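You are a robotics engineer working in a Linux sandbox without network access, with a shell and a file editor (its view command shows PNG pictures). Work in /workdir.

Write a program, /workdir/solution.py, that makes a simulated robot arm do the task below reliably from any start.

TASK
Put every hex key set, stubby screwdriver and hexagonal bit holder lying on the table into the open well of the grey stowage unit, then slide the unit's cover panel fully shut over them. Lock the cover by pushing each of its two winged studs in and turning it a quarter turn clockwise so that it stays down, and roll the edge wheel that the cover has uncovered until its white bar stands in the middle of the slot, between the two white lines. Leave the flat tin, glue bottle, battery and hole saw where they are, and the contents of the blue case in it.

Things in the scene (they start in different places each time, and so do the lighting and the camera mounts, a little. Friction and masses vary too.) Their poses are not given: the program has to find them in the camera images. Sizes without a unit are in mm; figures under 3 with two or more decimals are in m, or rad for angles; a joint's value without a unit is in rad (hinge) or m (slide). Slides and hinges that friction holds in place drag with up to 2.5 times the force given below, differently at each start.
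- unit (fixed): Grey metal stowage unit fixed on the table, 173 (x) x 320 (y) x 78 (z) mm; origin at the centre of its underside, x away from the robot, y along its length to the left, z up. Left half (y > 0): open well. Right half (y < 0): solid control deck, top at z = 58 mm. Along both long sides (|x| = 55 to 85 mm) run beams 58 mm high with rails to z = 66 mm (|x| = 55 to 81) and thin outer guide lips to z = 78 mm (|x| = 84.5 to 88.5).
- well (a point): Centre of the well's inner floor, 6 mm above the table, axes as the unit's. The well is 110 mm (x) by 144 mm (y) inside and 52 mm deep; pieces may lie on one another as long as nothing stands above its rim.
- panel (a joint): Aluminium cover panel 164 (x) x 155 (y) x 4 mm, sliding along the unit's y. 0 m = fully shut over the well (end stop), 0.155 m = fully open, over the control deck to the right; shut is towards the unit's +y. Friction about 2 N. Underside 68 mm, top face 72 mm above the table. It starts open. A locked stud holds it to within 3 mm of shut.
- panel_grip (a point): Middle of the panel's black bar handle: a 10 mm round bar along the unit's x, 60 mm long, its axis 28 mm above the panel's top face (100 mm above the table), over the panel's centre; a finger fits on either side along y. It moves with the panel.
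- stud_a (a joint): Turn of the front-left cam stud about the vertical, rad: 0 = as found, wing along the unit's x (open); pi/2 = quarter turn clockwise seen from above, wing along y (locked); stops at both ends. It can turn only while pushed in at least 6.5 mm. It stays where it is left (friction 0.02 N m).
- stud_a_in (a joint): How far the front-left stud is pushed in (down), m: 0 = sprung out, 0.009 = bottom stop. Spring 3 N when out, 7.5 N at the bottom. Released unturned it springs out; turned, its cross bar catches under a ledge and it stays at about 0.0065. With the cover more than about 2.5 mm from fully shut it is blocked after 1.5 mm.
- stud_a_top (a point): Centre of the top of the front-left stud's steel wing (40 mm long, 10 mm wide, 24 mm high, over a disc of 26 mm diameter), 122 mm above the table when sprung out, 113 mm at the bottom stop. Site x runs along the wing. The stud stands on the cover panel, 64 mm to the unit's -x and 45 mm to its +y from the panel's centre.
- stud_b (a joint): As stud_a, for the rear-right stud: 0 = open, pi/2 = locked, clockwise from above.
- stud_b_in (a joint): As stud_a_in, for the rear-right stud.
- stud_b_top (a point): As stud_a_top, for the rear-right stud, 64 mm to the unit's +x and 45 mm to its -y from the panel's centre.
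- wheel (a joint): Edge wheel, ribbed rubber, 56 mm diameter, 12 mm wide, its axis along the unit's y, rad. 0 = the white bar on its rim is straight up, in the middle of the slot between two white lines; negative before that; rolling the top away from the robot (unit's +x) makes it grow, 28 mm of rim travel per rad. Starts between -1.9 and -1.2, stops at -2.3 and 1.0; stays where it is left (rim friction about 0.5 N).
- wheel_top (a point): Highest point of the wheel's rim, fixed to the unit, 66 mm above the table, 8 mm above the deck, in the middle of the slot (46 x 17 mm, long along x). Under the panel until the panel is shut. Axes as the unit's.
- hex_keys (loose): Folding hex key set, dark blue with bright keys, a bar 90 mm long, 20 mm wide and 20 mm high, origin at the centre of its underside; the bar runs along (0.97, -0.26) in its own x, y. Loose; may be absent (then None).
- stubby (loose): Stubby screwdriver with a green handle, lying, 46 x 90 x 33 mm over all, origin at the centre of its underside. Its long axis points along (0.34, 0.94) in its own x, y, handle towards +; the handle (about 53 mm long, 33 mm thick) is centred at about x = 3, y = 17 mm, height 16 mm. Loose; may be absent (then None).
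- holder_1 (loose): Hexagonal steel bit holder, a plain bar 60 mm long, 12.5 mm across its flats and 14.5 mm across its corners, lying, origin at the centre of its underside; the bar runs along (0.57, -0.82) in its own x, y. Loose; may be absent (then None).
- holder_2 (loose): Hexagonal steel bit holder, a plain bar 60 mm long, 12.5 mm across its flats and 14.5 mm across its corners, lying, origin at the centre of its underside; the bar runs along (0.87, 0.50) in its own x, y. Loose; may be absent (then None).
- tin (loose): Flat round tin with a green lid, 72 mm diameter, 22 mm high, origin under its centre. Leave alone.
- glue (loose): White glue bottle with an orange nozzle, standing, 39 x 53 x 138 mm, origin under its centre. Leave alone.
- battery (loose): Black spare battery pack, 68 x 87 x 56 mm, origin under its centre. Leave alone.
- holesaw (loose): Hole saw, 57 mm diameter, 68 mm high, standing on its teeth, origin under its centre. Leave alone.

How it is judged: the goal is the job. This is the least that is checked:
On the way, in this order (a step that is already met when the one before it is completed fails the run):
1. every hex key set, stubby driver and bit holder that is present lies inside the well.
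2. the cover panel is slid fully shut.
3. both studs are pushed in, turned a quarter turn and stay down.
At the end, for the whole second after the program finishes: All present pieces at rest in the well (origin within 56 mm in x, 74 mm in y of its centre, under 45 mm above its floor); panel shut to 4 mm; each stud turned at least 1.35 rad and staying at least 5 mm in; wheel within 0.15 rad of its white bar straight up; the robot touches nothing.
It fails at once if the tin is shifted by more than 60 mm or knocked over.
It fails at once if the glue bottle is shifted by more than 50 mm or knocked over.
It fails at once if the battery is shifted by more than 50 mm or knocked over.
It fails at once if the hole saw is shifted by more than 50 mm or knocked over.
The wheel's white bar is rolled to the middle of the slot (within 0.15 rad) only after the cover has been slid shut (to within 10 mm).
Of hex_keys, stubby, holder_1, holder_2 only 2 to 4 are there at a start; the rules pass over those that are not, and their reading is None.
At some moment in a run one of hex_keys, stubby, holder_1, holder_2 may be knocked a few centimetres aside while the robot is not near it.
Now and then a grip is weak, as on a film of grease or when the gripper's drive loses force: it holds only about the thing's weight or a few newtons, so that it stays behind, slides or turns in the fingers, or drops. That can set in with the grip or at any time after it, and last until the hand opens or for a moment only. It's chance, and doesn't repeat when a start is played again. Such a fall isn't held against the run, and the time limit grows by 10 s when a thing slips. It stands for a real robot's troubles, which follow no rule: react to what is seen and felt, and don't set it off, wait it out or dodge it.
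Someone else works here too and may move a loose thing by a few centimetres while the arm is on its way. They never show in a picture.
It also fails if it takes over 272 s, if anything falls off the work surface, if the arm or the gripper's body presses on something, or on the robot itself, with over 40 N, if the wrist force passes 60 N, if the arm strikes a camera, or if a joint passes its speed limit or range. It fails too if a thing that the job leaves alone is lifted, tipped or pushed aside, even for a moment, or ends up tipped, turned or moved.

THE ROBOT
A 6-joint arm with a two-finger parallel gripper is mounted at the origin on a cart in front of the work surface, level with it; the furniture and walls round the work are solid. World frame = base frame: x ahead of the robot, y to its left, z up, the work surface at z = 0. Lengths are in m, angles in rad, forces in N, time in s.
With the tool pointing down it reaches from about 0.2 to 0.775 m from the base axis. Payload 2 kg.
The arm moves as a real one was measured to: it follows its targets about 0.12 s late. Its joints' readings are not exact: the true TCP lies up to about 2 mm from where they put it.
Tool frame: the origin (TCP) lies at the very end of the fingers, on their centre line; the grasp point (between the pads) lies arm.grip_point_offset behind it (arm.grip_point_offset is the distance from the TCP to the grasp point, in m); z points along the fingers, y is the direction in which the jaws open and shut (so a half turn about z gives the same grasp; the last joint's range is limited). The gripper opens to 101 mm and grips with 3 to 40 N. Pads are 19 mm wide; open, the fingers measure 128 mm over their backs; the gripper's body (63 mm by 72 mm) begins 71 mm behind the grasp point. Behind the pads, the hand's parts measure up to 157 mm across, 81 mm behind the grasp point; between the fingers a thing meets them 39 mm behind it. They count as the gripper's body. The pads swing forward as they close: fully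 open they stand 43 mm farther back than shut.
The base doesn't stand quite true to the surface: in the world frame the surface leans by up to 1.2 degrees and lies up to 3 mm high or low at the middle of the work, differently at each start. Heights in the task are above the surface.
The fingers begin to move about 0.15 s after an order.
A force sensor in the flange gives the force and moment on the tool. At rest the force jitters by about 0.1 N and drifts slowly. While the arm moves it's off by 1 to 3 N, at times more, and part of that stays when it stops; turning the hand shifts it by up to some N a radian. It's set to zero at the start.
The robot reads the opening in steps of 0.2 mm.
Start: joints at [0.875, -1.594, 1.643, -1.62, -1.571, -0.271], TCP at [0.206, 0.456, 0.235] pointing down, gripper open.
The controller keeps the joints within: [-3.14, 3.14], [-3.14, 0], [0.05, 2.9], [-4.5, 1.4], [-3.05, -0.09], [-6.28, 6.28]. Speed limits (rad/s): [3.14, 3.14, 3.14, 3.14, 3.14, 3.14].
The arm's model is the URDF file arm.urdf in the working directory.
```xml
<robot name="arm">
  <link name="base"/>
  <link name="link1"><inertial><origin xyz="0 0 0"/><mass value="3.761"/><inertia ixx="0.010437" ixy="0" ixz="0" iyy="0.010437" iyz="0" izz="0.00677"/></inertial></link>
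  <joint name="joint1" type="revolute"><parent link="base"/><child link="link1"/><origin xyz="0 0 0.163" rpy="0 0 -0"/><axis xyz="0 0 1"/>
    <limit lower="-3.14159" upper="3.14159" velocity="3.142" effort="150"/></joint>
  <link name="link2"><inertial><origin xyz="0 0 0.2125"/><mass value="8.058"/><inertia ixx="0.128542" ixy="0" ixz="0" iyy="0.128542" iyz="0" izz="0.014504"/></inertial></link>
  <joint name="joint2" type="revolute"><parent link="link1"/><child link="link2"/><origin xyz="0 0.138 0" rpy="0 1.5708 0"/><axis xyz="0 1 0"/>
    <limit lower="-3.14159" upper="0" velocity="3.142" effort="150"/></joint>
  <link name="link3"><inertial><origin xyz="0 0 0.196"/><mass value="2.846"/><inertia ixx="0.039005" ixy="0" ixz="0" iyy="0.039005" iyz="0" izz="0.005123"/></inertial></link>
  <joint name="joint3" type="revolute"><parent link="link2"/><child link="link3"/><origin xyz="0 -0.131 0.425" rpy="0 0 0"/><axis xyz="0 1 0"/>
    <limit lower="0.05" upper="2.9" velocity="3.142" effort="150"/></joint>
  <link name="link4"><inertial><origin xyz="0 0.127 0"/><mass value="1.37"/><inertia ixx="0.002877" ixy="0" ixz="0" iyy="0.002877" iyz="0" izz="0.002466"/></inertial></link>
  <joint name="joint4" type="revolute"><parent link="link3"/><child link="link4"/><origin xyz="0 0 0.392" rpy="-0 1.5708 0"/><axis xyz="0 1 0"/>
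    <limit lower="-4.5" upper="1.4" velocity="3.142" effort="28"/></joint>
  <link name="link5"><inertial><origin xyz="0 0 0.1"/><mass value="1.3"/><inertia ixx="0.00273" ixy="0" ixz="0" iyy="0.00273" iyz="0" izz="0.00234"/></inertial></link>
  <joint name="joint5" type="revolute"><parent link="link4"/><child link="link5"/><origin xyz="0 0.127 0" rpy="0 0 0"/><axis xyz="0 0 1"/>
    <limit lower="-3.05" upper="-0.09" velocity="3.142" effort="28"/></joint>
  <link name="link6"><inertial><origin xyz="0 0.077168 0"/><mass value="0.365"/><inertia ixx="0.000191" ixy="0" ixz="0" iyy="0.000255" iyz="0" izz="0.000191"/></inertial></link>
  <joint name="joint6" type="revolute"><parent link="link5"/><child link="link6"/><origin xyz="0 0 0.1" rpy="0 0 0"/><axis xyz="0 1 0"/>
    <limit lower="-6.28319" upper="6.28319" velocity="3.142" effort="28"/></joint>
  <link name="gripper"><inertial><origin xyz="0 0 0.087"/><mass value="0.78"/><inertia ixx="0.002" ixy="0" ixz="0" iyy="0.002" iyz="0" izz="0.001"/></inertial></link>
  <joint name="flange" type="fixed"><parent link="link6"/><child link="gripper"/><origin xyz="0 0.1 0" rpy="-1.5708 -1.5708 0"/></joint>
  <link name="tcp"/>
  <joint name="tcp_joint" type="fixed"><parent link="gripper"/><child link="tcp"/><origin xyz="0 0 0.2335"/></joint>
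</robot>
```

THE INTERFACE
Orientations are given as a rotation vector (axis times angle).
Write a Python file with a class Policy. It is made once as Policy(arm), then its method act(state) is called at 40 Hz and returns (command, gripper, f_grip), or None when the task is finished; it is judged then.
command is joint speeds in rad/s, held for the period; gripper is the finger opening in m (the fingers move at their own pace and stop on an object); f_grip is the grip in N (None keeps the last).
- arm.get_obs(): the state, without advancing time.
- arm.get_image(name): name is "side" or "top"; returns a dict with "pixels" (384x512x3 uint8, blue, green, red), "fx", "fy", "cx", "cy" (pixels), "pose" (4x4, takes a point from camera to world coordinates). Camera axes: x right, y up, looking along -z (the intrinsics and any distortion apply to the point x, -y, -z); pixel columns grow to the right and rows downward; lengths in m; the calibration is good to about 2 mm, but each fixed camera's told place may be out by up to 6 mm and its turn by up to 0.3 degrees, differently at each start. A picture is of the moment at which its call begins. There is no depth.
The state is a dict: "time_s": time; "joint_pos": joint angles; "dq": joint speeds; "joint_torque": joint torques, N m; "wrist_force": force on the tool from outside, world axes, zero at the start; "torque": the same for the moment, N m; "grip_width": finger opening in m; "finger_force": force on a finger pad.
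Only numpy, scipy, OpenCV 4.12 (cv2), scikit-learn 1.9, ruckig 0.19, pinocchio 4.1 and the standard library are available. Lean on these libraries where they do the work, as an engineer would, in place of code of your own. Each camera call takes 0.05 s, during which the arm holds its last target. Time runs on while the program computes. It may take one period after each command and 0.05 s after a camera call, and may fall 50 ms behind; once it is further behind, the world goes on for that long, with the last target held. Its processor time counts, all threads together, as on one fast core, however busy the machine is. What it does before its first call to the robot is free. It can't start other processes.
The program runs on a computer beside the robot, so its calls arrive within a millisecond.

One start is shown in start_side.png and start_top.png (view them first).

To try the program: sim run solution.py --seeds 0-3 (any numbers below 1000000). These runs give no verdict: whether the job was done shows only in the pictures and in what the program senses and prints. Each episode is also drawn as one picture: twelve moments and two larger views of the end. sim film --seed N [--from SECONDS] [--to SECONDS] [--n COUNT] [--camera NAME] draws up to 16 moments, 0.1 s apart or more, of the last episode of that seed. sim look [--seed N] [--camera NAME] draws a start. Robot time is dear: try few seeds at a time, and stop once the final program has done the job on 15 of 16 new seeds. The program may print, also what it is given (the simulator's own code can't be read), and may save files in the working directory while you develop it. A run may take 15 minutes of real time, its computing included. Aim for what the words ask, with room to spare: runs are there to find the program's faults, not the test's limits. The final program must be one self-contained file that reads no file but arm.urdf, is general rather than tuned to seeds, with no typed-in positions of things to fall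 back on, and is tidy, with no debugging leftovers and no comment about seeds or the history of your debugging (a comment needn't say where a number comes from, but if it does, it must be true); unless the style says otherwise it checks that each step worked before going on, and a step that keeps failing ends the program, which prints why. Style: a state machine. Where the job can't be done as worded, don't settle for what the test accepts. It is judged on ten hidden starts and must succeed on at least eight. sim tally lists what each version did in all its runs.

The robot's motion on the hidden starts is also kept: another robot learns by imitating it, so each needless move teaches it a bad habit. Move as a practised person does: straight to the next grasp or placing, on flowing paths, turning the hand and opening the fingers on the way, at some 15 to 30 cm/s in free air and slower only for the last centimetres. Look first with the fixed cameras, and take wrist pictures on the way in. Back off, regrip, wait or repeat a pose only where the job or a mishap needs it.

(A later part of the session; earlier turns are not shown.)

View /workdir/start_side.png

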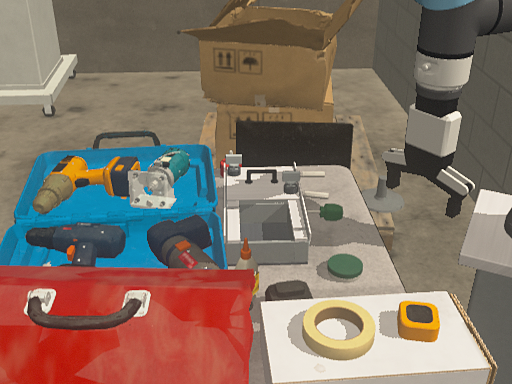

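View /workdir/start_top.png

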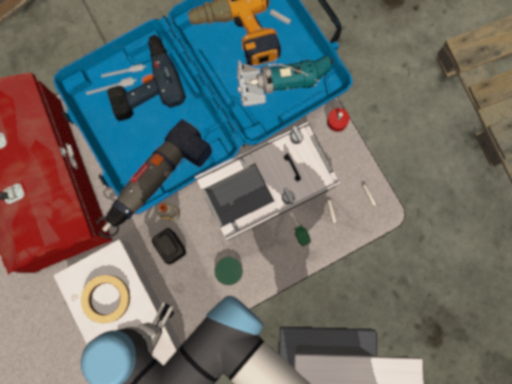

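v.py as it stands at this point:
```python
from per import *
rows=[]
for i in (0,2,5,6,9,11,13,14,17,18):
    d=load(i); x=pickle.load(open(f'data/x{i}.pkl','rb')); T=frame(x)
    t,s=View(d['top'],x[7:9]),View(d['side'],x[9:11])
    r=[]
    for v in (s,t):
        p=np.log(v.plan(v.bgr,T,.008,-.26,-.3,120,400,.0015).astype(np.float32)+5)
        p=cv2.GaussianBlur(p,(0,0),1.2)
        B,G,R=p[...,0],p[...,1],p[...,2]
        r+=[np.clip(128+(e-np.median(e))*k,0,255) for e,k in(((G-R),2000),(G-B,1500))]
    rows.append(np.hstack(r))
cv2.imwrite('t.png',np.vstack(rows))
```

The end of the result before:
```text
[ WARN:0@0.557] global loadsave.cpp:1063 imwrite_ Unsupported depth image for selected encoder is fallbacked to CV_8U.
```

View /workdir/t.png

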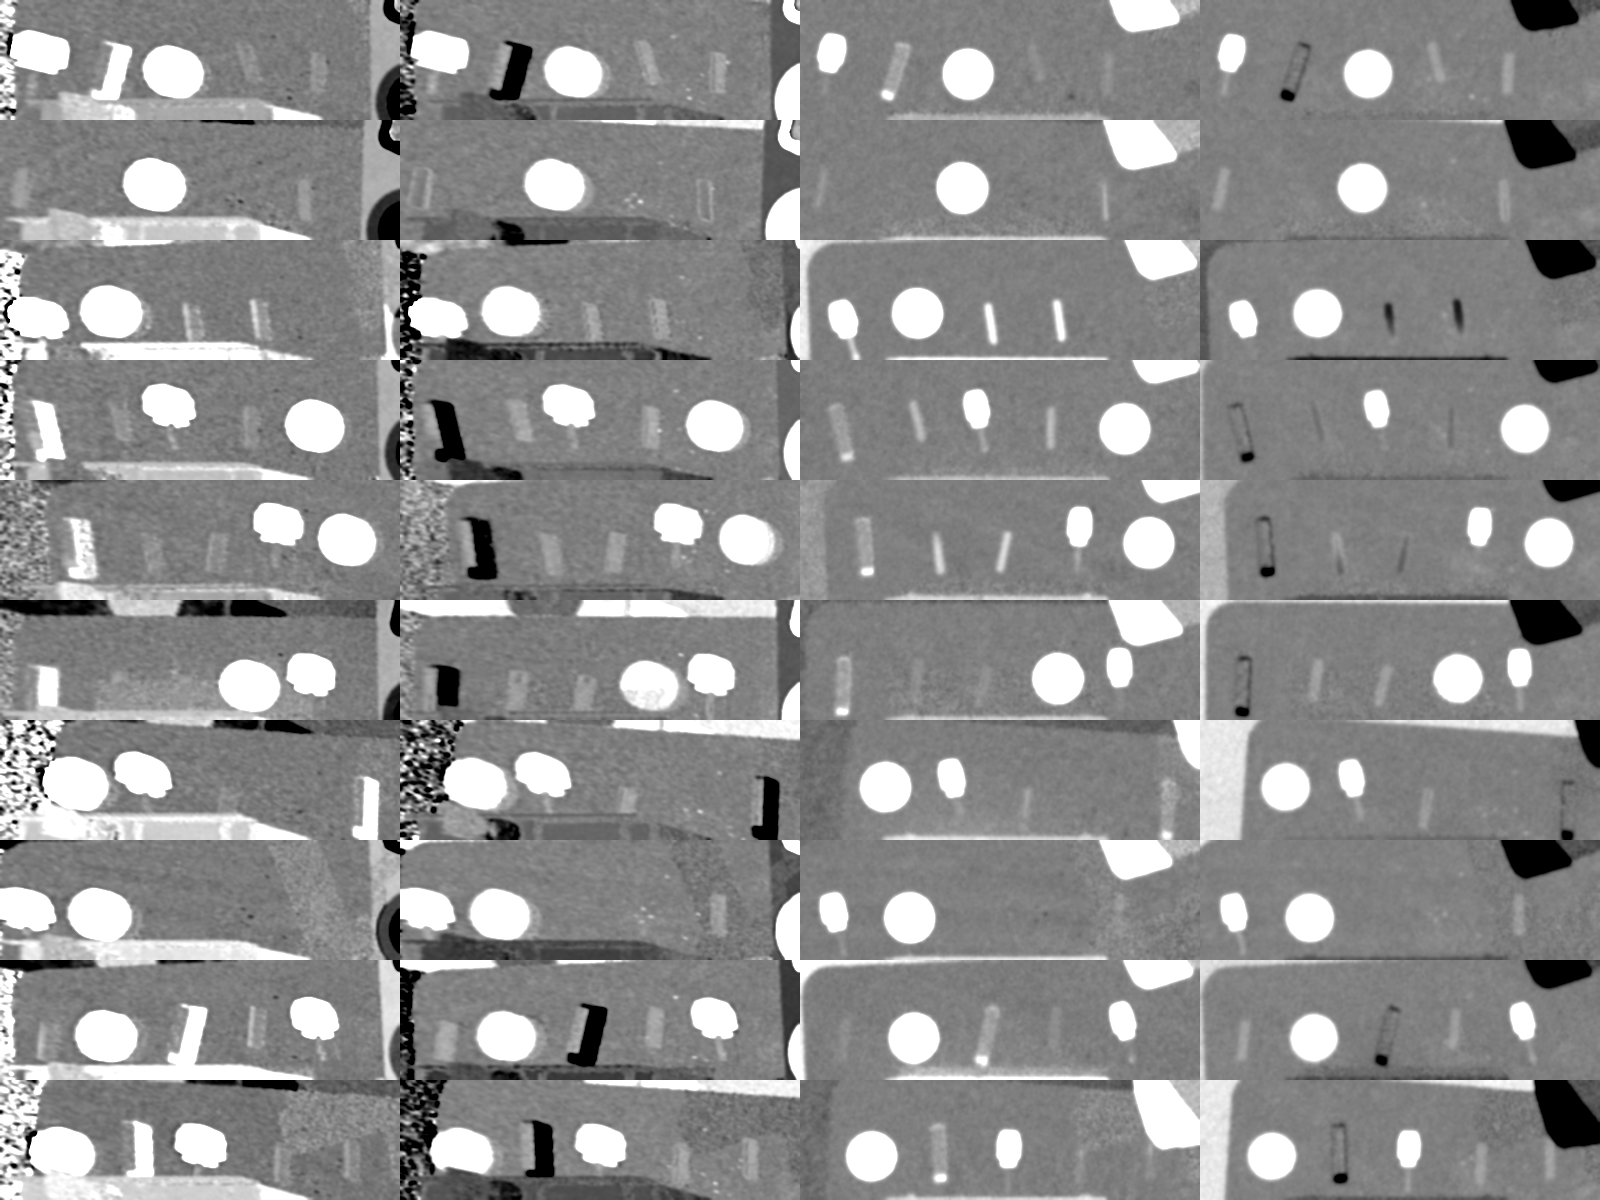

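```bash
cd /workdir; mkdir -p src; cat > src/a_head.py <<'E'
"""Stow the loose tools in the unit's well, shut and lock its cover, and centre its edge wheel.

A state machine (class Policy) drives the arm from two fixed cameras and the force sensors.
Poses are (x, y, z, yaw) in the unit's frame with the tool pointing down; at yaw 0 the jaws open
along the unit's y. Lengths are in m, angles in rad, forces in N.
"""
from collections import Counter
from dataclasses import dataclass

import cv2
import numpy as np
import pinocchio as pin
import ruckig
from scipy import fft
from scipy.ndimage import gaussian_filter1d, map_coordinates
from scipy.optimize import least_squares
from scipy.spatial.transform import Rotation

DT = 0.025

# The unit, in its own frame.
UNIT_HALF = np.array([0.0885, 0.160])
LIP_Z, PANEL_Z, DECK_Z, FLOOR_Z = 0.078, 0.072, 0.058, 0.006
WELL_Y, WELL_HALF = 0.080, np.array([0.055, 0.072])
PANEL_TRAVEL = 0.155
HANDLE_Z = 0.100
STUDS = (np.array([-0.064, 0.045]), np.array([0.064, -0.045]))  # from the panel's centre
STUD_TOP_Z, STUD_DISC_Z = 0.122, 0.098
WHEEL_TOP_Z, WHEEL_RADIUS = 0.066, 0.028


@dataclass(frozen=True)
class Shape:
    """A loose thing, measured from the point where it is gripped, x along its length."""
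    back: float
    front: float
    width: float
    height: float
    tip_z: float  # height of the fingertips above its underside when it is gripped


SHAPES = {
    "tin": Shape(0.036, 0.036, 0.072, 0.022, 0.0),
    "stubby": Shape(0.027, 0.063, 0.033, 0.033, 0.008),
    "hex keys": Shape(0.045, 0.045, 0.020, 0.020, 0.006),
    "holder": Shape(0.030, 0.030, 0.014, 0.013, 0.0025),
}
STOWING_ORDER = ("holder", "hex keys", "stubby")  # low ones first: the fingers then clear them


@dataclass(eq=False)
class Thing:
    kind: str
    xy: np.ndarray
    angle: float
    z: float = 0.0  # height of what it lies on


class Failure(Exception):
    """The job cannot go on; the message says why."""


def wrap(angle, period=2 * np.pi):
    return (angle + period / 2) % period - period / 2


def heading(angle):
    return np.array([np.cos(angle), np.sin(angle)])


def ramp(value, low, high):
    return np.clip((value - low) / (high - low), 0.0, 1.0)


def transform(xyz, yaw_pitch_roll):
    matrix = np.eye(4)
    matrix[:3, :3] = Rotation.from_euler("ZYX", yaw_pitch_roll).as_matrix()
    matrix[:3, 3] = xyz
    return matrix


def box(xs, ys, zs):
    return np.array([(x, y, z) for x in xs for y in ys for z in zs])


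def peak_offset(before, peak, after):
    """Where a parabola through three samples peaks, in samples from the middle one."""
    curvature = before - 2 * peak + after
    return float(np.clip((before - after) / (2 * curvature), -0.5, 0.5)) if curvature < 0 else 0.0


def finger_setback(width):
    """How far the fingertips stand behind the TCP at an opening (they swing on 55 mm links)."""
    link, shut = 0.055, 0.0576
    return link * (np.sqrt(1 - shut ** 2) - np.sqrt(1 - (shut + width / (2 * link)) ** 2))


def finger_reach(width, above_tips):
    """Half the hand's size along the jaws, at a height above the fingertips."""
    return width / 2 + np.interp(above_tips, (0.030, 0.040, 0.050), (0.014, 0.019, 0.027))


E
cat > src/b_vision.py <<'E'
# ------------------------------------------------------------------------------------------------
# Seeing
# ------------------------------------------------------------------------------------------------

class View:
    """One picture, addressed in the coordinates of `frame`; `shift` corrects it, in pixels."""

    def __init__(self, image, frame=np.eye(4), shift=(0.0, 0.0)):
        self.pixels = image["pixels"]
        self.focal = image["fx"]
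        intrinsics = np.array([[image["fx"], 0, image["cx"] + shift[0]],
                               [0, image["fy"], image["cy"] + shift[1]], [0, 0, 1]])
        to_camera = np.linalg.inv(image["pose"]) @ frame
        self.matrix = intrinsics @ np.diag([1.0, -1.0, -1.0]) @ to_camera[:3]
        self.eye = np.linalg.inv(to_camera)[:3, 3]
        self.visible = np.ones(self.pixels.shape[:2], np.uint8)

    def project(self, points):
        image_points = points @ self.matrix[:, :3].T + self.matrix[:, 3]
        return image_points[..., :2] / image_points[..., 2:]

    def sample(self, layer, pixels):
        return map_coordinates(layer, [pixels[..., 1], pixels[..., 0]], order=1, output=float)

    def plan(self, layer, corner, z, size, step):
        """A layer resampled on the plane at height z; rows run along x and columns along y."""
        grid = np.array([[0, step, corner[0]], [step, 0, corner[1]], [0, 0, z], [0, 0, 1]])
        return cv2.warpPerspective(layer, self.matrix @ grid, size[::-1],
                                   flags=cv2.INTER_LINEAR | cv2.WARP_INVERSE_MAP)

    def hide(self, points, radius):
        """Mark as unseen what lies behind the points' convex hull, grown by a radius."""
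        hull = cv2.convexHull(np.round(self.project(points)).astype(np.int32))
        distance = np.linalg.norm(points - self.eye, axis=1).min()
        cv2.fillConvexPoly(self.visible, hull, 0)
        cv2.polylines(self.visible, [hull], True, 0, int(2 * radius * self.focal / distance) + 1)


# Straight features of the open unit, in mm: the two ends, the way to the bright side (None for a
# dark line), whether it moves with the panel, and the cameras that show it.
UNIT_EDGES = (
    ((-55, 14, 66), (-55, 114, 66), (-1, 0, 0), False, ("top", "side")),
    ((55, 46, 60), (55, 150, 60), (1, 0, 0), False, ("top",)),
    ((55, 46, 66), (55, 150, 66), (1, 0, 0), False, ("side",)),
    ((88.5, -90, 78), (88.5, 150, 78), (-1, 0, 0), False, ("top", "side")),
    ((-88.5, -150, 75), (-88.5, 150, 75), (1, 0, 0), False, ("top",)),
    ((-78, 160, 66), (-59, 160, 66), (0, -1, 0), False, ("top", "side")),
    ((59, 160, 66), (78, 160, 66), (0, -1, 0), False, ("top", "side")),
    ((-78, 125, 66), (-59, 125, 66), None, False, ("top", "side")),
    ((59, 35, 66), (78, 35, 66), None, False, ("top", "side")),
    ((-48, 77.5, 69), (48, 77.5, 69), (0, -1, 0), True, ("top", "side")),
    ((-45, -77.5, 72), (30, -77.5, 72), (0, 1, 0), True, ("top",)),
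    ((-18, 0, 100), (18, 0, 100), None, True, ("top", "side")),
    ((-30, 0, 79), (-30, 0, 94), None, True, ("side",)),
    ((30, 0, 79), (30, 0, 94), None, True, ("side",)),
)
BLOOM = {"top": 0.25, "side": 0.05}  # pixels by which bright faces spread past their edges


def find_unit_roughly(image):
    """The unit's (x, y, yaw), from the bright frame round its dark well and the black handle."""
    step, corner, size, half = 0.004, np.array([-0.34, -0.44]), (171, 221), np.array([20, 38])
    x, y = (np.mgrid[-half[0]:half[0] + 1, -half[1]:half[1] + 1] * step)
    well = (abs(x) < WELL_HALF[0]) & (y > WELL_Y - WELL_HALF[1])
    handle = (abs(x) < 0.033) & (abs(y - WELL_Y + PANEL_TRAVEL) < 0.007)
    template = cv2.GaussianBlur((~(well | handle)).astype(np.float32), (0, 0), 1)
    whiteness = image["pixels"].min(axis=2).astype(np.float32)
    matches = []
    for yaw in np.radians(np.arange(-72, 73, 3)):
        frame = transform((0.5, 0, 0), (yaw, 0, 0))  # the middle of the arm's reach
        plan = View(image, frame).plan(whiteness, corner, PANEL_Z, size, step)
        _, score, _, cell = cv2.minMaxLoc(cv2.matchTemplate(plan, template, cv2.TM_CCOEFF_NORMED))
        xy = frame[:2] @ np.r_[corner + (cell[::-1] + half) * step, 0, 1]
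        matches.append((score, *xy, yaw))
    score, *pose = max(matches)
    if score < 0.6:
        raise Failure("the open unit is not in the top camera's picture")
    return pose


def measure_edges(view, camera, panel_y, reach):
    """Find pieces of UNIT_EDGES within `reach` pixels of where the view expects them.

    Returns their midpoints, panel flags, normals in the picture and places along those normals.
    """
    grey = view.pixels.mean(axis=2)
    across = np.arange(-reach - 3, reach + 3.1, 0.25)
    found = []
    for start, end, bright, on_panel, cameras in UNIT_EDGES:
        if camera not in cameras:
            continue
        start, end = np.array(start) / 1000, np.array(end) / 1000
        lift = np.array([0, panel_y * on_panel, 0])
        knots = np.linspace(start, end, max(1, round(np.linalg.norm(end - start) / 0.018)) + 1)
        for a, b in zip(knots, knots[1:]):
            line = view.project(np.linspace(a, b, 8) + lift)
            along = line[-1] - line[0]
            normal = np.array([-along[1], along[0]]) / np.linalg.norm(along)
            if bright:
                normal *= np.sign(normal @ (view.project(a + lift + np.array(bright) / 1000) - line[0]))
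            profile = view.sample(grey, line[:, None] + across[:, None] * normal).mean(axis=0)
            response = (4 * gaussian_filter1d(profile, 2.5, order=1) if bright
                        else 32 * gaussian_filter1d(profile, 5, order=2))
            k = 12 + np.argmax(response[12:-12])
            if 12 < k < len(across) - 13 and response[k] > 6:
                offset = across[k] + 0.25 * peak_offset(*response[k - 1:k + 2])
                offset += BLOOM[camera] if bright else 0.0
                found.append(((a + b) / 2, on_panel, normal, normal @ line.mean(axis=0) + offset))
    if len(found) < 15:
        raise Failure(f"too few of the unit's edges show in the {camera} camera")
    return [np.array(column) for column in zip(*found)]


def find_unit(images):
    """Fit the unit's pose, the panel's place and a pixel shift for each camera to both pictures."""
    x, y, yaw = find_unit_roughly(images["top"])
    prior = np.array([x, y, 0, yaw, 0, 0, WELL_Y - PANEL_TRAVEL + 0.004, 0, 0, 0, 0])
    spread = np.array([1, 1, 0.0025, 1, 0.008, 0.008, 0.003, 1.2, 1.2, 1.2, 1.2])

    def unpack(p):
        return transform(p[:3], p[3:6]), p[6], {"top": p[7:9], "side": p[9:11]}

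    def residuals(p, edges):
        frame, panel_y, shifts = unpack(p)
        errors = []
        for camera, (points, on_panel, normals, places) in edges.items():
            pixels = View(images[camera], frame, shifts[camera]).project(
                points + np.outer(on_panel, (0, panel_y, 0)))
            errors.extend(((pixels * normals).sum(axis=1) - places) / 0.4)
        softened = np.sign(errors) * np.sqrt(2 * np.log1p(np.square(errors) / 2))
        return np.r_[softened, (p - prior) / spread]

    fit = prior
    for reaches in ({"top": 3}, {"top": 1.5, "side": 5}, {"top": 1.5, "side": 2}):
        frame, panel_y, shifts = unpack(fit)
        edges = {camera: measure_edges(View(images[camera], frame, shifts[camera]), camera, panel_y, reach)
                 for camera, reach in reaches.items()}
        fit = least_squares(residuals, fit, args=(edges,), method="lm", x_scale=np.minimum(spread, 0.01),
                            ftol=1e-5).x
    return unpack(fit)


def body_points(kind):
    """Points whose convex hull is a thing's main body."""
    shape = SHAPES[kind]
    circle = heading(np.arange(12) * np.pi / 6).T
    if kind == "tin":
        return np.array([(*point, z) for point in circle * shape.back for z in (0.010, shape.height)])
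    if kind == "hex keys":
        return box((-shape.back, shape.back), (-shape.width / 2, shape.width / 2), (0, shape.height))
    return np.array([(x, y * shape.width / 2, (1 + z) * shape.height / 2)
                     for x in (-shape.back, shape.back) for y, z in circle])


def shaft_points():
    """Points whose convex hull is the stubby screwdriver's shaft."""
    shape = SHAPES["stubby"]
    return box((shape.back + 0.004, shape.front), (-0.0035, 0.0035), (0.013, 0.020))


def placed(points, xy, angle, z=0.0):
    return points @ Rotation.from_euler("z", angle).as_matrix().T + (*xy, z)


def hide_thing(view, thing):
    footing = body_points(thing.kind) * (1, 1, 0)
    parts = [np.vstack([body_points(thing.kind), footing]) if thing.kind == "tin" else body_points(thing.kind)]
    for points in parts + [shaft_points()] * (thing.kind == "stubby"):
        view.hide(placed(points, thing.xy, thing.angle, thing.z), 0.006)


def table_colours(view):
    """Per pixel, from 0 to 1: how green, how blue and how like bare steel it is against the table.

    The ratios of the colour channels are used, because shadows hardly change them.
    """
    log = cv2.GaussianBlur(cv2.log(view.pixels.astype(np.float32) + 5), (0, 0), 0.7)
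    blue, green, red = cv2.split(log)
    strip = view.project(box(np.linspace(-0.22, -0.12, 12), np.linspace(-0.2, 0.2, 30), (0,)))
    strip = strip[view.sample(view.visible, strip) > 0.99]
    if len(strip) < 30:
        return None
    over_red, over_blue = green - red, green - blue
    over_red -= np.median(view.sample(over_red, strip))
    over_blue -= np.median(view.sample(over_blue, strip))
    is_green = ramp(np.minimum(over_red, over_blue), 0.04, 0.20)
    is_blue = ramp(-over_blue, 0.03, 0.10) * (over_red > 0)
    tint = cv2.magnitude(np.maximum(over_red, 0), over_blue)
    glint = cv2.morphologyEx(green, cv2.MORPH_TOPHAT, np.ones((9, 9), np.uint8))
    is_steel = ramp(tint / 0.018 + np.minimum(glint / 0.2, 0.7), 0.4, 1.2) * (1 - ramp(tint, 0.10, 0.16))
    return {"tin": is_green, "stubby": is_green, "holder": is_steel,
            "hex keys": np.maximum(is_blue, 0.8 * is_steel)}


class Finder:
    """Finds lying things by sliding their silhouettes over plans made from the pictures."""

    STEP, SIZE = 0.0025, (128, 256)
    WEIGHT = {"top": 1.0, "side": 0.6}

    def __init__(self, views, corner, z):
        self.corner, self.z = np.array(corner), z
        self.cells = self.corner + np.moveaxis(np.indices(self.SIZE), 0, -1) * self.STEP
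        self.angles = {kind: np.radians(np.arange(0, span, 10)) for kind, span in
                       (("tin", 10), ("stubby", 360), ("hex keys", 180), ("holder", 180))}
        self.filters = {}
        for camera, view in views.items():
            ray = np.r_[self.cells.mean(axis=(0, 1)), z] - view.eye
            for kind in SHAPES:
                self.filters[camera, kind] = self.make_filters(kind, -ray[:2] / ray[2])

    def make_filters(self, kind, slant):
        """Spectra, for every angle, of the thing's silhouette, of a band round it and of its shaft."""
        def silhouette(points, angle):
            points = placed(points, (0, 0), angle, -SHAPES[kind].height / 2)
            cells = (points[:, :2] + np.outer(points[:, 2], slant)) / self.STEP + 32
            canvas = np.zeros((256, 256), np.uint8)
            cv2.fillConvexPoly(canvas, cv2.convexHull(np.round(cells[:, ::-1] * 4 + 1.5).astype(np.int32)), 255)
            return cv2.resize(canvas, (64, 64), interpolation=cv2.INTER_AREA).astype(np.float32)

        def spectra(masks):
            padded = np.zeros((len(masks), *self.SIZE), np.float32)
            padded[:, :64, :64] = masks / masks.sum(axis=(1, 2), keepdims=True)
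            return fft.rfft2(np.roll(padded, (-32, -32), axis=(1, 2))).conj()

        angles = self.angles[kind]
        bodies = np.array([silhouette(body_points(kind), angle) for angle in angles])
        bands = np.array([cv2.dilate(body, np.ones((7, 7), np.uint8)) - body for body in bodies])
        filters = {"body": spectra(bodies)}
        filters["colour"] = 2 * filters["body"] - spectra(bands)
        if kind == "stubby":
            filters["shaft"] = spectra(np.array([silhouette(shaft_points(), angle) for angle in angles]))
        return filters

    def plan_spectrum(self, view, layer, kind):
        z = self.z + SHAPES[kind].height / 2
        plan = view.plan(layer, self.corner, z, self.SIZE, self.STEP).astype(np.float32)
        return fft.rfft2(plan)

    def match(self, kind, views, colours, near=None, radius=np.inf):
        """The best match as (thing, quality, share seen), favouring a thing's last known pose.

        Quality runs from -1 (bare background) to 1 (a perfect silhouette).
        """
        score, seen = 0, 0
        for camera, view in views.items():
            filters, visible = self.filters[camera, kind], view.visible.astype(np.float32)
            weight = np.float32(self.WEIGHT[camera])
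            seen = seen + filters["body"] * (weight * self.plan_spectrum(view, visible, kind))
            colour = self.plan_spectrum(view, colours[camera][kind] * visible, kind)
            score = score + filters["colour"] * (weight * colour)
            if kind == "stubby":
                shaft = self.plan_spectrum(view, colours[camera]["holder"] * visible, kind)
                score = score + filters["shaft"] * (np.float32(0.2) * weight * shaft)
        score = fft.irfft2(score - seen, self.SIZE)
        angles = self.angles[kind]
        liking = score
        if near is not None:
            distance = np.linalg.norm(self.cells - near.xy, axis=-1).astype(np.float32)
            turn = abs(wrap(angles - near.angle, len(angles) * np.radians(10))).astype(np.float32)
            liking = score - (0.5 * distance + 9 * (distance > radius)) - 0.02 * turn[:, None, None]
        a, i, j = np.unravel_index(np.argmax(liking), score.shape)
        around = np.arange(-1, 2)
        xy = self.cells[i, j] + self.STEP * np.array([
            peak_offset(*score[a, :, j].take(i + around, mode="wrap")),
            peak_offset(*score[a, i].take(j + around, mode="wrap"))])
        angle = angles[a] + np.radians(10) * peak_offset(*score[:, i, j].take(a + around, mode="wrap"))
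        share = float(fft.irfft2(seen[a], self.SIZE)[i, j])
        return Thing(kind, xy, wrap(angle), self.z), float(score[a, i, j]) / max(share, 0.1), share


def hide_unit(view, panel_y):
    view.hide(box((-UNIT_HALF[0], UNIT_HALF[0]), (-UNIT_HALF[1], UNIT_HALF[1]), (0, LIP_Z)), 0.004)
    for stud in STUDS:
        hide_stud(view, stud + (0, panel_y))


def hide_stud(view, xy):
    view.hide(placed(box((-0.02, 0.02), (-0.015, 0.015), (PANEL_Z, STUD_TOP_Z)), xy, 0), 0.003)


E
cat > src/c_arm.py <<'E'
# ------------------------------------------------------------------------------------------------
# Moving
# ------------------------------------------------------------------------------------------------

class Kinematics:
    """The arm's model, working in a level frame at the unit."""

    # The arm's bulk as capsules: joint, two points in its frame, radius.
    CAPSULES = ((2, (0, 0, 0), (0, 0, 0.425), 0.070), (2, (0, 0.03, 0.425), (0, -0.13, 0.425), 0.070),
                (3, (0, 0, 0), (0, 0, 0.392), 0.052), (4, (0, -0.03, 0), (0, 0.127, 0), 0.054),
                (5, (0, 0, -0.03), (0, 0, 0.1), 0.054), (6, (0, -0.03, 0), (0, 0.13, 0), 0.052),
                (6, (0, 0.13, 0), (0, 0.22, 0), 0.046))

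    def __init__(self):
        self.model = pin.buildModelFromUrdf("arm.urdf")
        self.data = self.model.createData()
        self.tcp = self.model.getFrameId("tcp")
        self.frame = pin.SE3.Identity()

    def tool(self, q):
        pin.framesForwardKinematics(self.model, self.data, q)
        return self.frame.actInv(self.data.oMf[self.tcp])

    def pose(self, q):
        tool = self.tool(q)
        return np.r_[tool.translation, np.arctan2(tool.rotation[1, 0], tool.rotation[0, 0])]

    def solve(self, pose, q):
        """Joint angles near q that put the tool at a pose."""
        cos, sin = heading(pose[3])
        goal = self.frame * pin.SE3(np.array([[cos, sin, 0], [sin, -cos, 0], [0, 0, -1]]), pose[:3])
        for _ in range(3):
            jacobian = pin.computeFrameJacobian(self.model, self.data, q, self.tcp, pin.LOCAL_WORLD_ALIGNED)
            now = pin.updateFramePlacement(self.model, self.data, self.tcp)
            error = np.r_[goal.translation - now.translation, pin.log3(goal.rotation @ now.rotation.T)]
            q = q + np.linalg.solve(jacobian, error)
        return q

    def hide_arm(self, view, q, width):
        tool = self.tool(q)
        for joint, a, b, radius in self.CAPSULES:
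            link = self.frame.actInv(self.data.oMi[joint])
            view.hide(np.array([a, b]) @ link.rotation.T + link.translation, radius)
        tips, pad, knuckle = -finger_setback(width), finger_reach(width, 0), finger_reach(width, 0.06)
        hand = np.vstack([box((-0.010, 0.010), (-pad, pad), (tips,)),
                          box((-0.016, 0.016), (-knuckle, knuckle), (tips - 0.045, -0.11))])
        view.hide(hand @ tool.rotation.T + tool.translation, 0.007)


E
cat src/a_head.py src/b_vision.py src/c_arm.py > lib.py
cat > v.py <<'E'
from lib import *
import pickle,time
np.set_printoptions(precision=1,suppress=True,linewidth=170)
q0=np.array([0.8747, -1.5939,  1.6434, -1.6203, -1.5708, -0.2713]); K=Kinematics()
rows=[];X=[]
for i in range(20):
    d=pickle.load(open(f'data/s{i}.pkl','rb'))
    t0=time.process_time(); T,py,sh=find_unit(d); t1=time.process_time()
    X.append(np.r_[T[2,3]*1e3,np.degrees(Rotation.from_matrix(T[:3,:3]).as_euler('ZYX')[1:]),py*1e3,sh['top'],sh['side']])
    K.frame=pin.SE3(T)
    def mk(cams):
        V={c:View(d[c],T,sh[c]) for c in cams}
        for v in V.values(): K.hide_arm(v,q0,.101); hide_unit(v,py)
        return V,{c:table_colours(v) for c,v in V.items()}
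    V,C=mk(d); t2=time.process_time(); F=Finder(V,(-.31,-.32),0); t3=time.process_time()
    out=[];found=[]
    for kind in('tin','stubby','hex keys','holder','holder','holder'):
        th,q,s=F.match(kind,V,C)
        ok=q>.2 and s>.5
        out.append(f"{kind[:3]} {q:.2f}/{s:.1f}"+('*' if ok else f'@{(th.xy*1e3).round()}'))
        if ok:
            found.append(th)
            for v in V.values(): hide_thing(v,th)
    t4=time.process_time()
    print(i,' '.join(out))
    V2,C2=mk(['side']); out=[]
    for th in found:
        n,q,s=F.match(th.kind,V2,C2,th,.08); hide_thing(V2['side'],n)
        out.append(f"{th.kind[:3]} {q:.2f}/{s:.2f} {np.r_[(n.xy-th.xy)*1e3,np.degrees(wrap(n.angle-th.angle,2*np.pi if th.kind=='stubby' else np.pi))]}")
    print('     side',' '.join(out))
    v=V['top']; im=v.plan(v.pixels,(-.28,-.3),.008,(210,600),.001).copy()
    for th in found:
        s=SHAPES[th.kind]; P=placed(box((-s.back,s.front),(-s.width/2,s.width/2),(0,)),th.xy,th.angle)[:,:2]
        cv2.polylines(im,[cv2.convexHull(np.round((P-(-.28,-.3))*1e3)[:,::-1].astype(np.int32))],True,(0,0,255))
    rows.append(im)
print(np.diff([t0,t1,t2,t3,t4,time.process_time()])*1e3, np.mean(X,0),np.std(X,0))
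rows.append(rows[0]*0)
cv2.imwrite('t.png',np.vstack([np.hstack(rows[3*r:3*r+3]) for r in range(7)]))
E
OMP_NUM_THREADS=1 python3 v.py
```

View /workdir/t.png

```text
0 tin 0.34/1.6* stu 0.49/1.6* hex 0.17/1.4@[-301.   91.] hol 0.44/1.6* hol 0.39/1.6* hol 0.40/1.5*
     side tin 0.58/0.56 [ 3.  20.4  0. ] stu 0.65/0.60 [ 6.1 33.8 -7.2] hol 0.42/0.60 [ 0.1 -8.9  1.6] hol 0.31/0.60 [3.9 0.7 2.3] hol 0.42/0.55 [-0.  0.  0.]
1 tin 0.52/1.6* stu 0.67/1.6* hex 0.41/1.5* hol 0.55/1.6* hol 0.48/1.5* hol 0.45/1.5*
     side tin 0.52/0.58 [-1.  -2.8  0. ] stu 0.69/0.59 [ -0.9  -2.5 -12.6] hex 0.56/0.45 [-1.3 -0.  -0.3] hol 0.56/0.60 [-2.  -3.3  0.2] hol 0.36/0.57 [ 1.   2.8 -5.1] hol 0.47/0.59 [-0.  -6.2  0.2]
2 tin 0.62/1.6* stu 3.03/0.0@[ -22. -154.] hex 0.16/1.5@[-301.   84.] hol 0.61/1.6* hol 0.52/1.6* hol 0.47/1.4*
     side tin 0.69/0.60 [ 0.4 -1.4  0. ] hol 0.57/0.60 [-1.3 -6.  -0.1] hol 0.63/0.60 [-0.4 -2.2 -2.3] hol 0.38/0.55 [-0.1  0.7  0.4]
3 tin 0.56/1.6* stu 0.65/1.6* hex 0.28/1.4* hol 0.59/1.6* hol 0.56/1.6* hol 0.47/1.4*
     side tin 0.52/0.60 [0.1 0.2 0. ] stu 0.68/0.60 [-0.6  3.3 -6.7] hex 0.49/0.38 [-1.6  5.3 -0.4] hol 0.58/0.56 [-0.7 -0.8  0.5] hol 0.50/0.60 [-1.4  0.3 -0.2] hol 0.38/0.55 [-0.2 -0.2  0.6]
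4 tin 0.44/1.6* stu 0.62/1.6* hex 0.31/1.6* hol 0.67/1.6* hol 0.63/1.5* hol 0.41/1.6*
     side tin 0.14/0.60 [-1.3 -4.2  0. ] stu 0.59/0.60 [-1.4 -5.3 -3.9] hex 0.40/0.60 [ 1.1 -0.9 -1.5] hol 0.67/0.57 [-0.1 -2.8  0.8] hol 0.59/0.50 [-0.  -3.3  3.9] hol 0.38/0.55 [-0.3 -9.5  1.5]
5 tin 0.61/1.6* stu 0.62/1.5* hex 0.17/1.6@[-300.  -92.] hol 0.70/1.6* hol 0.73/1.5* hol 0.47/1.4*
     side tin 0.59/0.60 [1. 1. 0.] stu 0.60/0.54 [  0.6   2.3 -30.9] hol 0.68/0.60 [ 0.2 -0.8  0.8] hol 0.66/0.48 [0.8 0.2 0.7] hol 0.38/0.55 [-0.2  0.8  0.3]
6 tin 0.45/1.6* stu 0.61/1.6* hex 0.21/1.5* hol 0.62/1.6* hol 0.57/1.6* hol 0.44/1.6*
     side tin 0.68/0.60 [-0.3 -3.1  0. ] stu 0.70/0.60 [-0.5  1.  -9.3] hex 0.48/0.52 [-0.9  5.1  2.9] hol 0.64/0.60 [-0.8  0.   2.6] hol 0.69/0.60 [-1.3 -2.2  0.9] hol 0.54/0.55 [ -0.6 -23.4  -0.5]
7 tin 0.43/1.6* stu 0.57/1.6* hex 0.25/1.6* hol 0.48/1.5* hol 0.46/1.4* hol 0.57/1.6*
     side tin 0.03/0.60 [-1.  -2.7  0. ] stu 0.55/0.60 [ 0.2 -0.5 -5.5] hex 0.36/0.55 [ 0.5  5.1 -0.1] hol 0.37/0.57 [-13.    6.6 -12.6] hol 0.38/0.55 [-0.2 -0.   0.8] hol 0.41/0.59 [1.5 3.7 8.5]
8 tin 0.35/1.6* stu 0.65/1.6* hex 0.37/1.5* hol 0.62/1.6* hol 0.58/1.6* hol 0.41/1.6*
     side tin 0.06/0.60 [-1.  -6.4  0. ] stu 0.63/0.56 [ -2.   -5.  -17.1] hex 0.57/0.56 [-1.4 -1.  -0.5] hol 0.63/0.60 [-1.4 -3.2  1.6] hol 0.62/0.60 [-1.1 -2.9  1.5] hol 0.38/0.55 [ -0.5 -24.8   2.1]
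9 tin 0.43/1.6* stu 0.52/1.6* hex 0.17/1.6@[-160. -201.] hol 0.41/1.6* hol 0.50/1.3* hol 0.41/1.5*
     side tin 0.12/0.60 [ 0.6 11.4  0. ] stu 0.67/0.60 [ 1.1 12.8 -3.9] hol 0.41/0.55 [ -0.2 -22.2   1. ] hol 0.40/0.60 [ 1.7 40.4  1.2] hol 0.30/0.60 [ 31.1 -33.8   4.4]
10 tin 0.04/1.6@[-183. -248.] stu 0.66/1.6* hex 0.37/1.5* hol 0.62/1.6* hol 0.46/1.5* hol 0.49/1.5*
     side stu 0.67/0.60 [ 1.6  4.2 -9.6] hex 0.43/0.48 [-1.5  0.6 -0.8] hol 0.61/0.60 [-0.9 -1.6  4.6] hol 0.45/0.55 [ -0.8 -63.4  -0.6] hol 0.51/0.54 [-27.7  20.5   8.9]
11 tin 0.26/1.6* stu 0.63/1.4* hex 0.35/1.3* hol 0.60/1.5* hol 0.56/1.4* hol 0.47/1.5*
     side tin 0.09/0.60 [-8.3 79.2  0. ] stu 0.36/0.00 [ 2.  -7.  -1.2] hex 0.30/0.33 [-1.2  4.2  5.2] hol 0.61/0.42 [ 7.2 -1.3 -4.3] hol 0.45/0.42 [ 0.4 -0.7  3.9] hol 0.33/0.57 [-0.6 -2.6 -1.5]
12 tin 0.62/1.5* stu 0.64/1.6* hex 0.29/1.5* hol 0.62/1.6* hol 0.56/1.6* hol 0.47/1.5*
     side tin 0.65/0.55 [-0.1 -5.4  0. ] stu 0.63/0.60 [ -0.1  -1.3 -19.5] hex 0.35/0.60 [-0.4  5.3 -1.1] hol 0.62/0.60 [-0.6 -1.1 -0.1] hol 0.59/0.60 [ 0.1 -3.3  3. ] hol 0.42/0.60 [  0.4 -28.5   1.7]
13 tin 0.36/1.5* stu 0.67/1.6* hex 0.24/1.6* hol 0.63/1.3* hol 0.43/1.6* hol 0.44/1.5*
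     side tin 0.60/0.54 [-0.2 -2.3  0. ] stu 0.71/0.57 [  0.2   0.5 -19.7] hex 0.34/0.60 [ 0.3  2.3 -6.5] hol 0.61/0.28 [-0.3 -2.7  0.8] hol 0.35/0.60 [ 0.1 -1.9 -0. ] hol 0.45/0.59 [  0.4 -14.8   0.5]
14 tin 0.56/1.6* stu 0.66/1.6* hex 0.18/1.5@[-300.   61.] hol 0.55/1.6* hol 0.46/1.4* hol 0.49/1.5*
     side tin 0.58/0.55 [-0.5 -2.2  0. ] stu 0.61/0.57 [  0.3   3.5 -21.8] hol 0.47/0.60 [ 0.5 -0.6  1.5] hol 0.42/0.60 [  0.8 -81.1   3.9] hol 0.50/0.54 [-25.2  10.1   0.1]
15 tin 0.37/1.6* stu 0.67/1.5* hex 0.38/1.5* hol 0.68/1.6* hol 0.56/1.6* hol 0.42/1.6*
     side tin 0.64/0.60 [ 0.1 -1.5  0. ] stu 0.69/0.60 [ 0.8 -2.9 -1.6] hex 0.53/0.50 [-0.2  4.7  2.1] hol 0.68/0.60 [1.8 1.7 1.1] hol 0.49/0.60 [ 1.9 -0.4  0.9] hol 0.38/0.55 [ -0.8 -37.5   2.2]
16 tin 0.64/1.6* stu 0.66/1.6* hex 0.16/1.5@[-301.  105.] hol 0.66/1.6* hol 0.63/1.5* hol 0.46/1.4*
     side tin 0.62/0.60 [-0.3 -2.4  0. ] stu 0.61/0.60 [  0.8   4.1 -20.8] hol 0.67/0.58 [-0.4 -2.7 -0.2] hol 0.65/0.52 [-1.  -2.9  0.7] hol 0.38/0.55 [-0.2  0.2  0.8]
17 tin 0.22/1.6* stu 0.58/1.6* hex 0.32/1.5* hol 0.60/1.5* hol 0.55/1.6* hol 0.42/1.6*
     side tin 0.52/0.59 [ 0.9 -0.3  0. ] stu 0.67/0.60 [ 0.3 -2.6 -2.3] hex 0.56/0.57 [-2.7  2.5  1.1] hol 0.62/0.54 [-0.2 -1.2 -1.1] hol 0.64/0.60 [-2.2 -2.   2.9] hol 0.46/0.55 [ -0.3 -71.6   1. ]
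18 tin 0.55/1.5* stu 0.60/1.6* hex 0.39/1.5* hol 0.58/1.6* hol 0.58/1.2* hol 0.43/1.6*
     side tin 0.54/0.46 [ 0.2 -1.7  0. ] stu 0.64/0.60 [  0.1  -0.5 -13.2] hex 0.53/0.48 [-1.   0.8 -2.3] hol 0.55/0.56 [-0.1 -1.5  2.6] hol 0.55/0.60 [-0.1 -0.7 -1.3] hol 0.43/0.55 [ -0.8 -79.    4. ]
19 tin 0.60/1.6* stu 3.04/0.0@[-22. 117.] hex 0.34/1.5* hol 0.62/1.6* hol 0.58/1.5* hol 0.47/1.4*
     side tin 0.62/0.55 [ 0.3 -1.   0. ] hex 0.42/0.60 [ 0.4  2.8 -5.6] hol 0.64/0.60 [ 0.6 -1.   0.5] hol 0.59/0.51 [ 0.2 -0.5  3. ] hol 0.44/0.60 [  0.4 -79.2   0.6]
[193.8  15.9 113.7  65.8  58.1] [  2.3  -0.5  -0.1 -70.3  -0.3  -0.1  -0.7   0.1] [2.  0.4 0.4 2.1 0.8 0.8 0.7 0.9]
```

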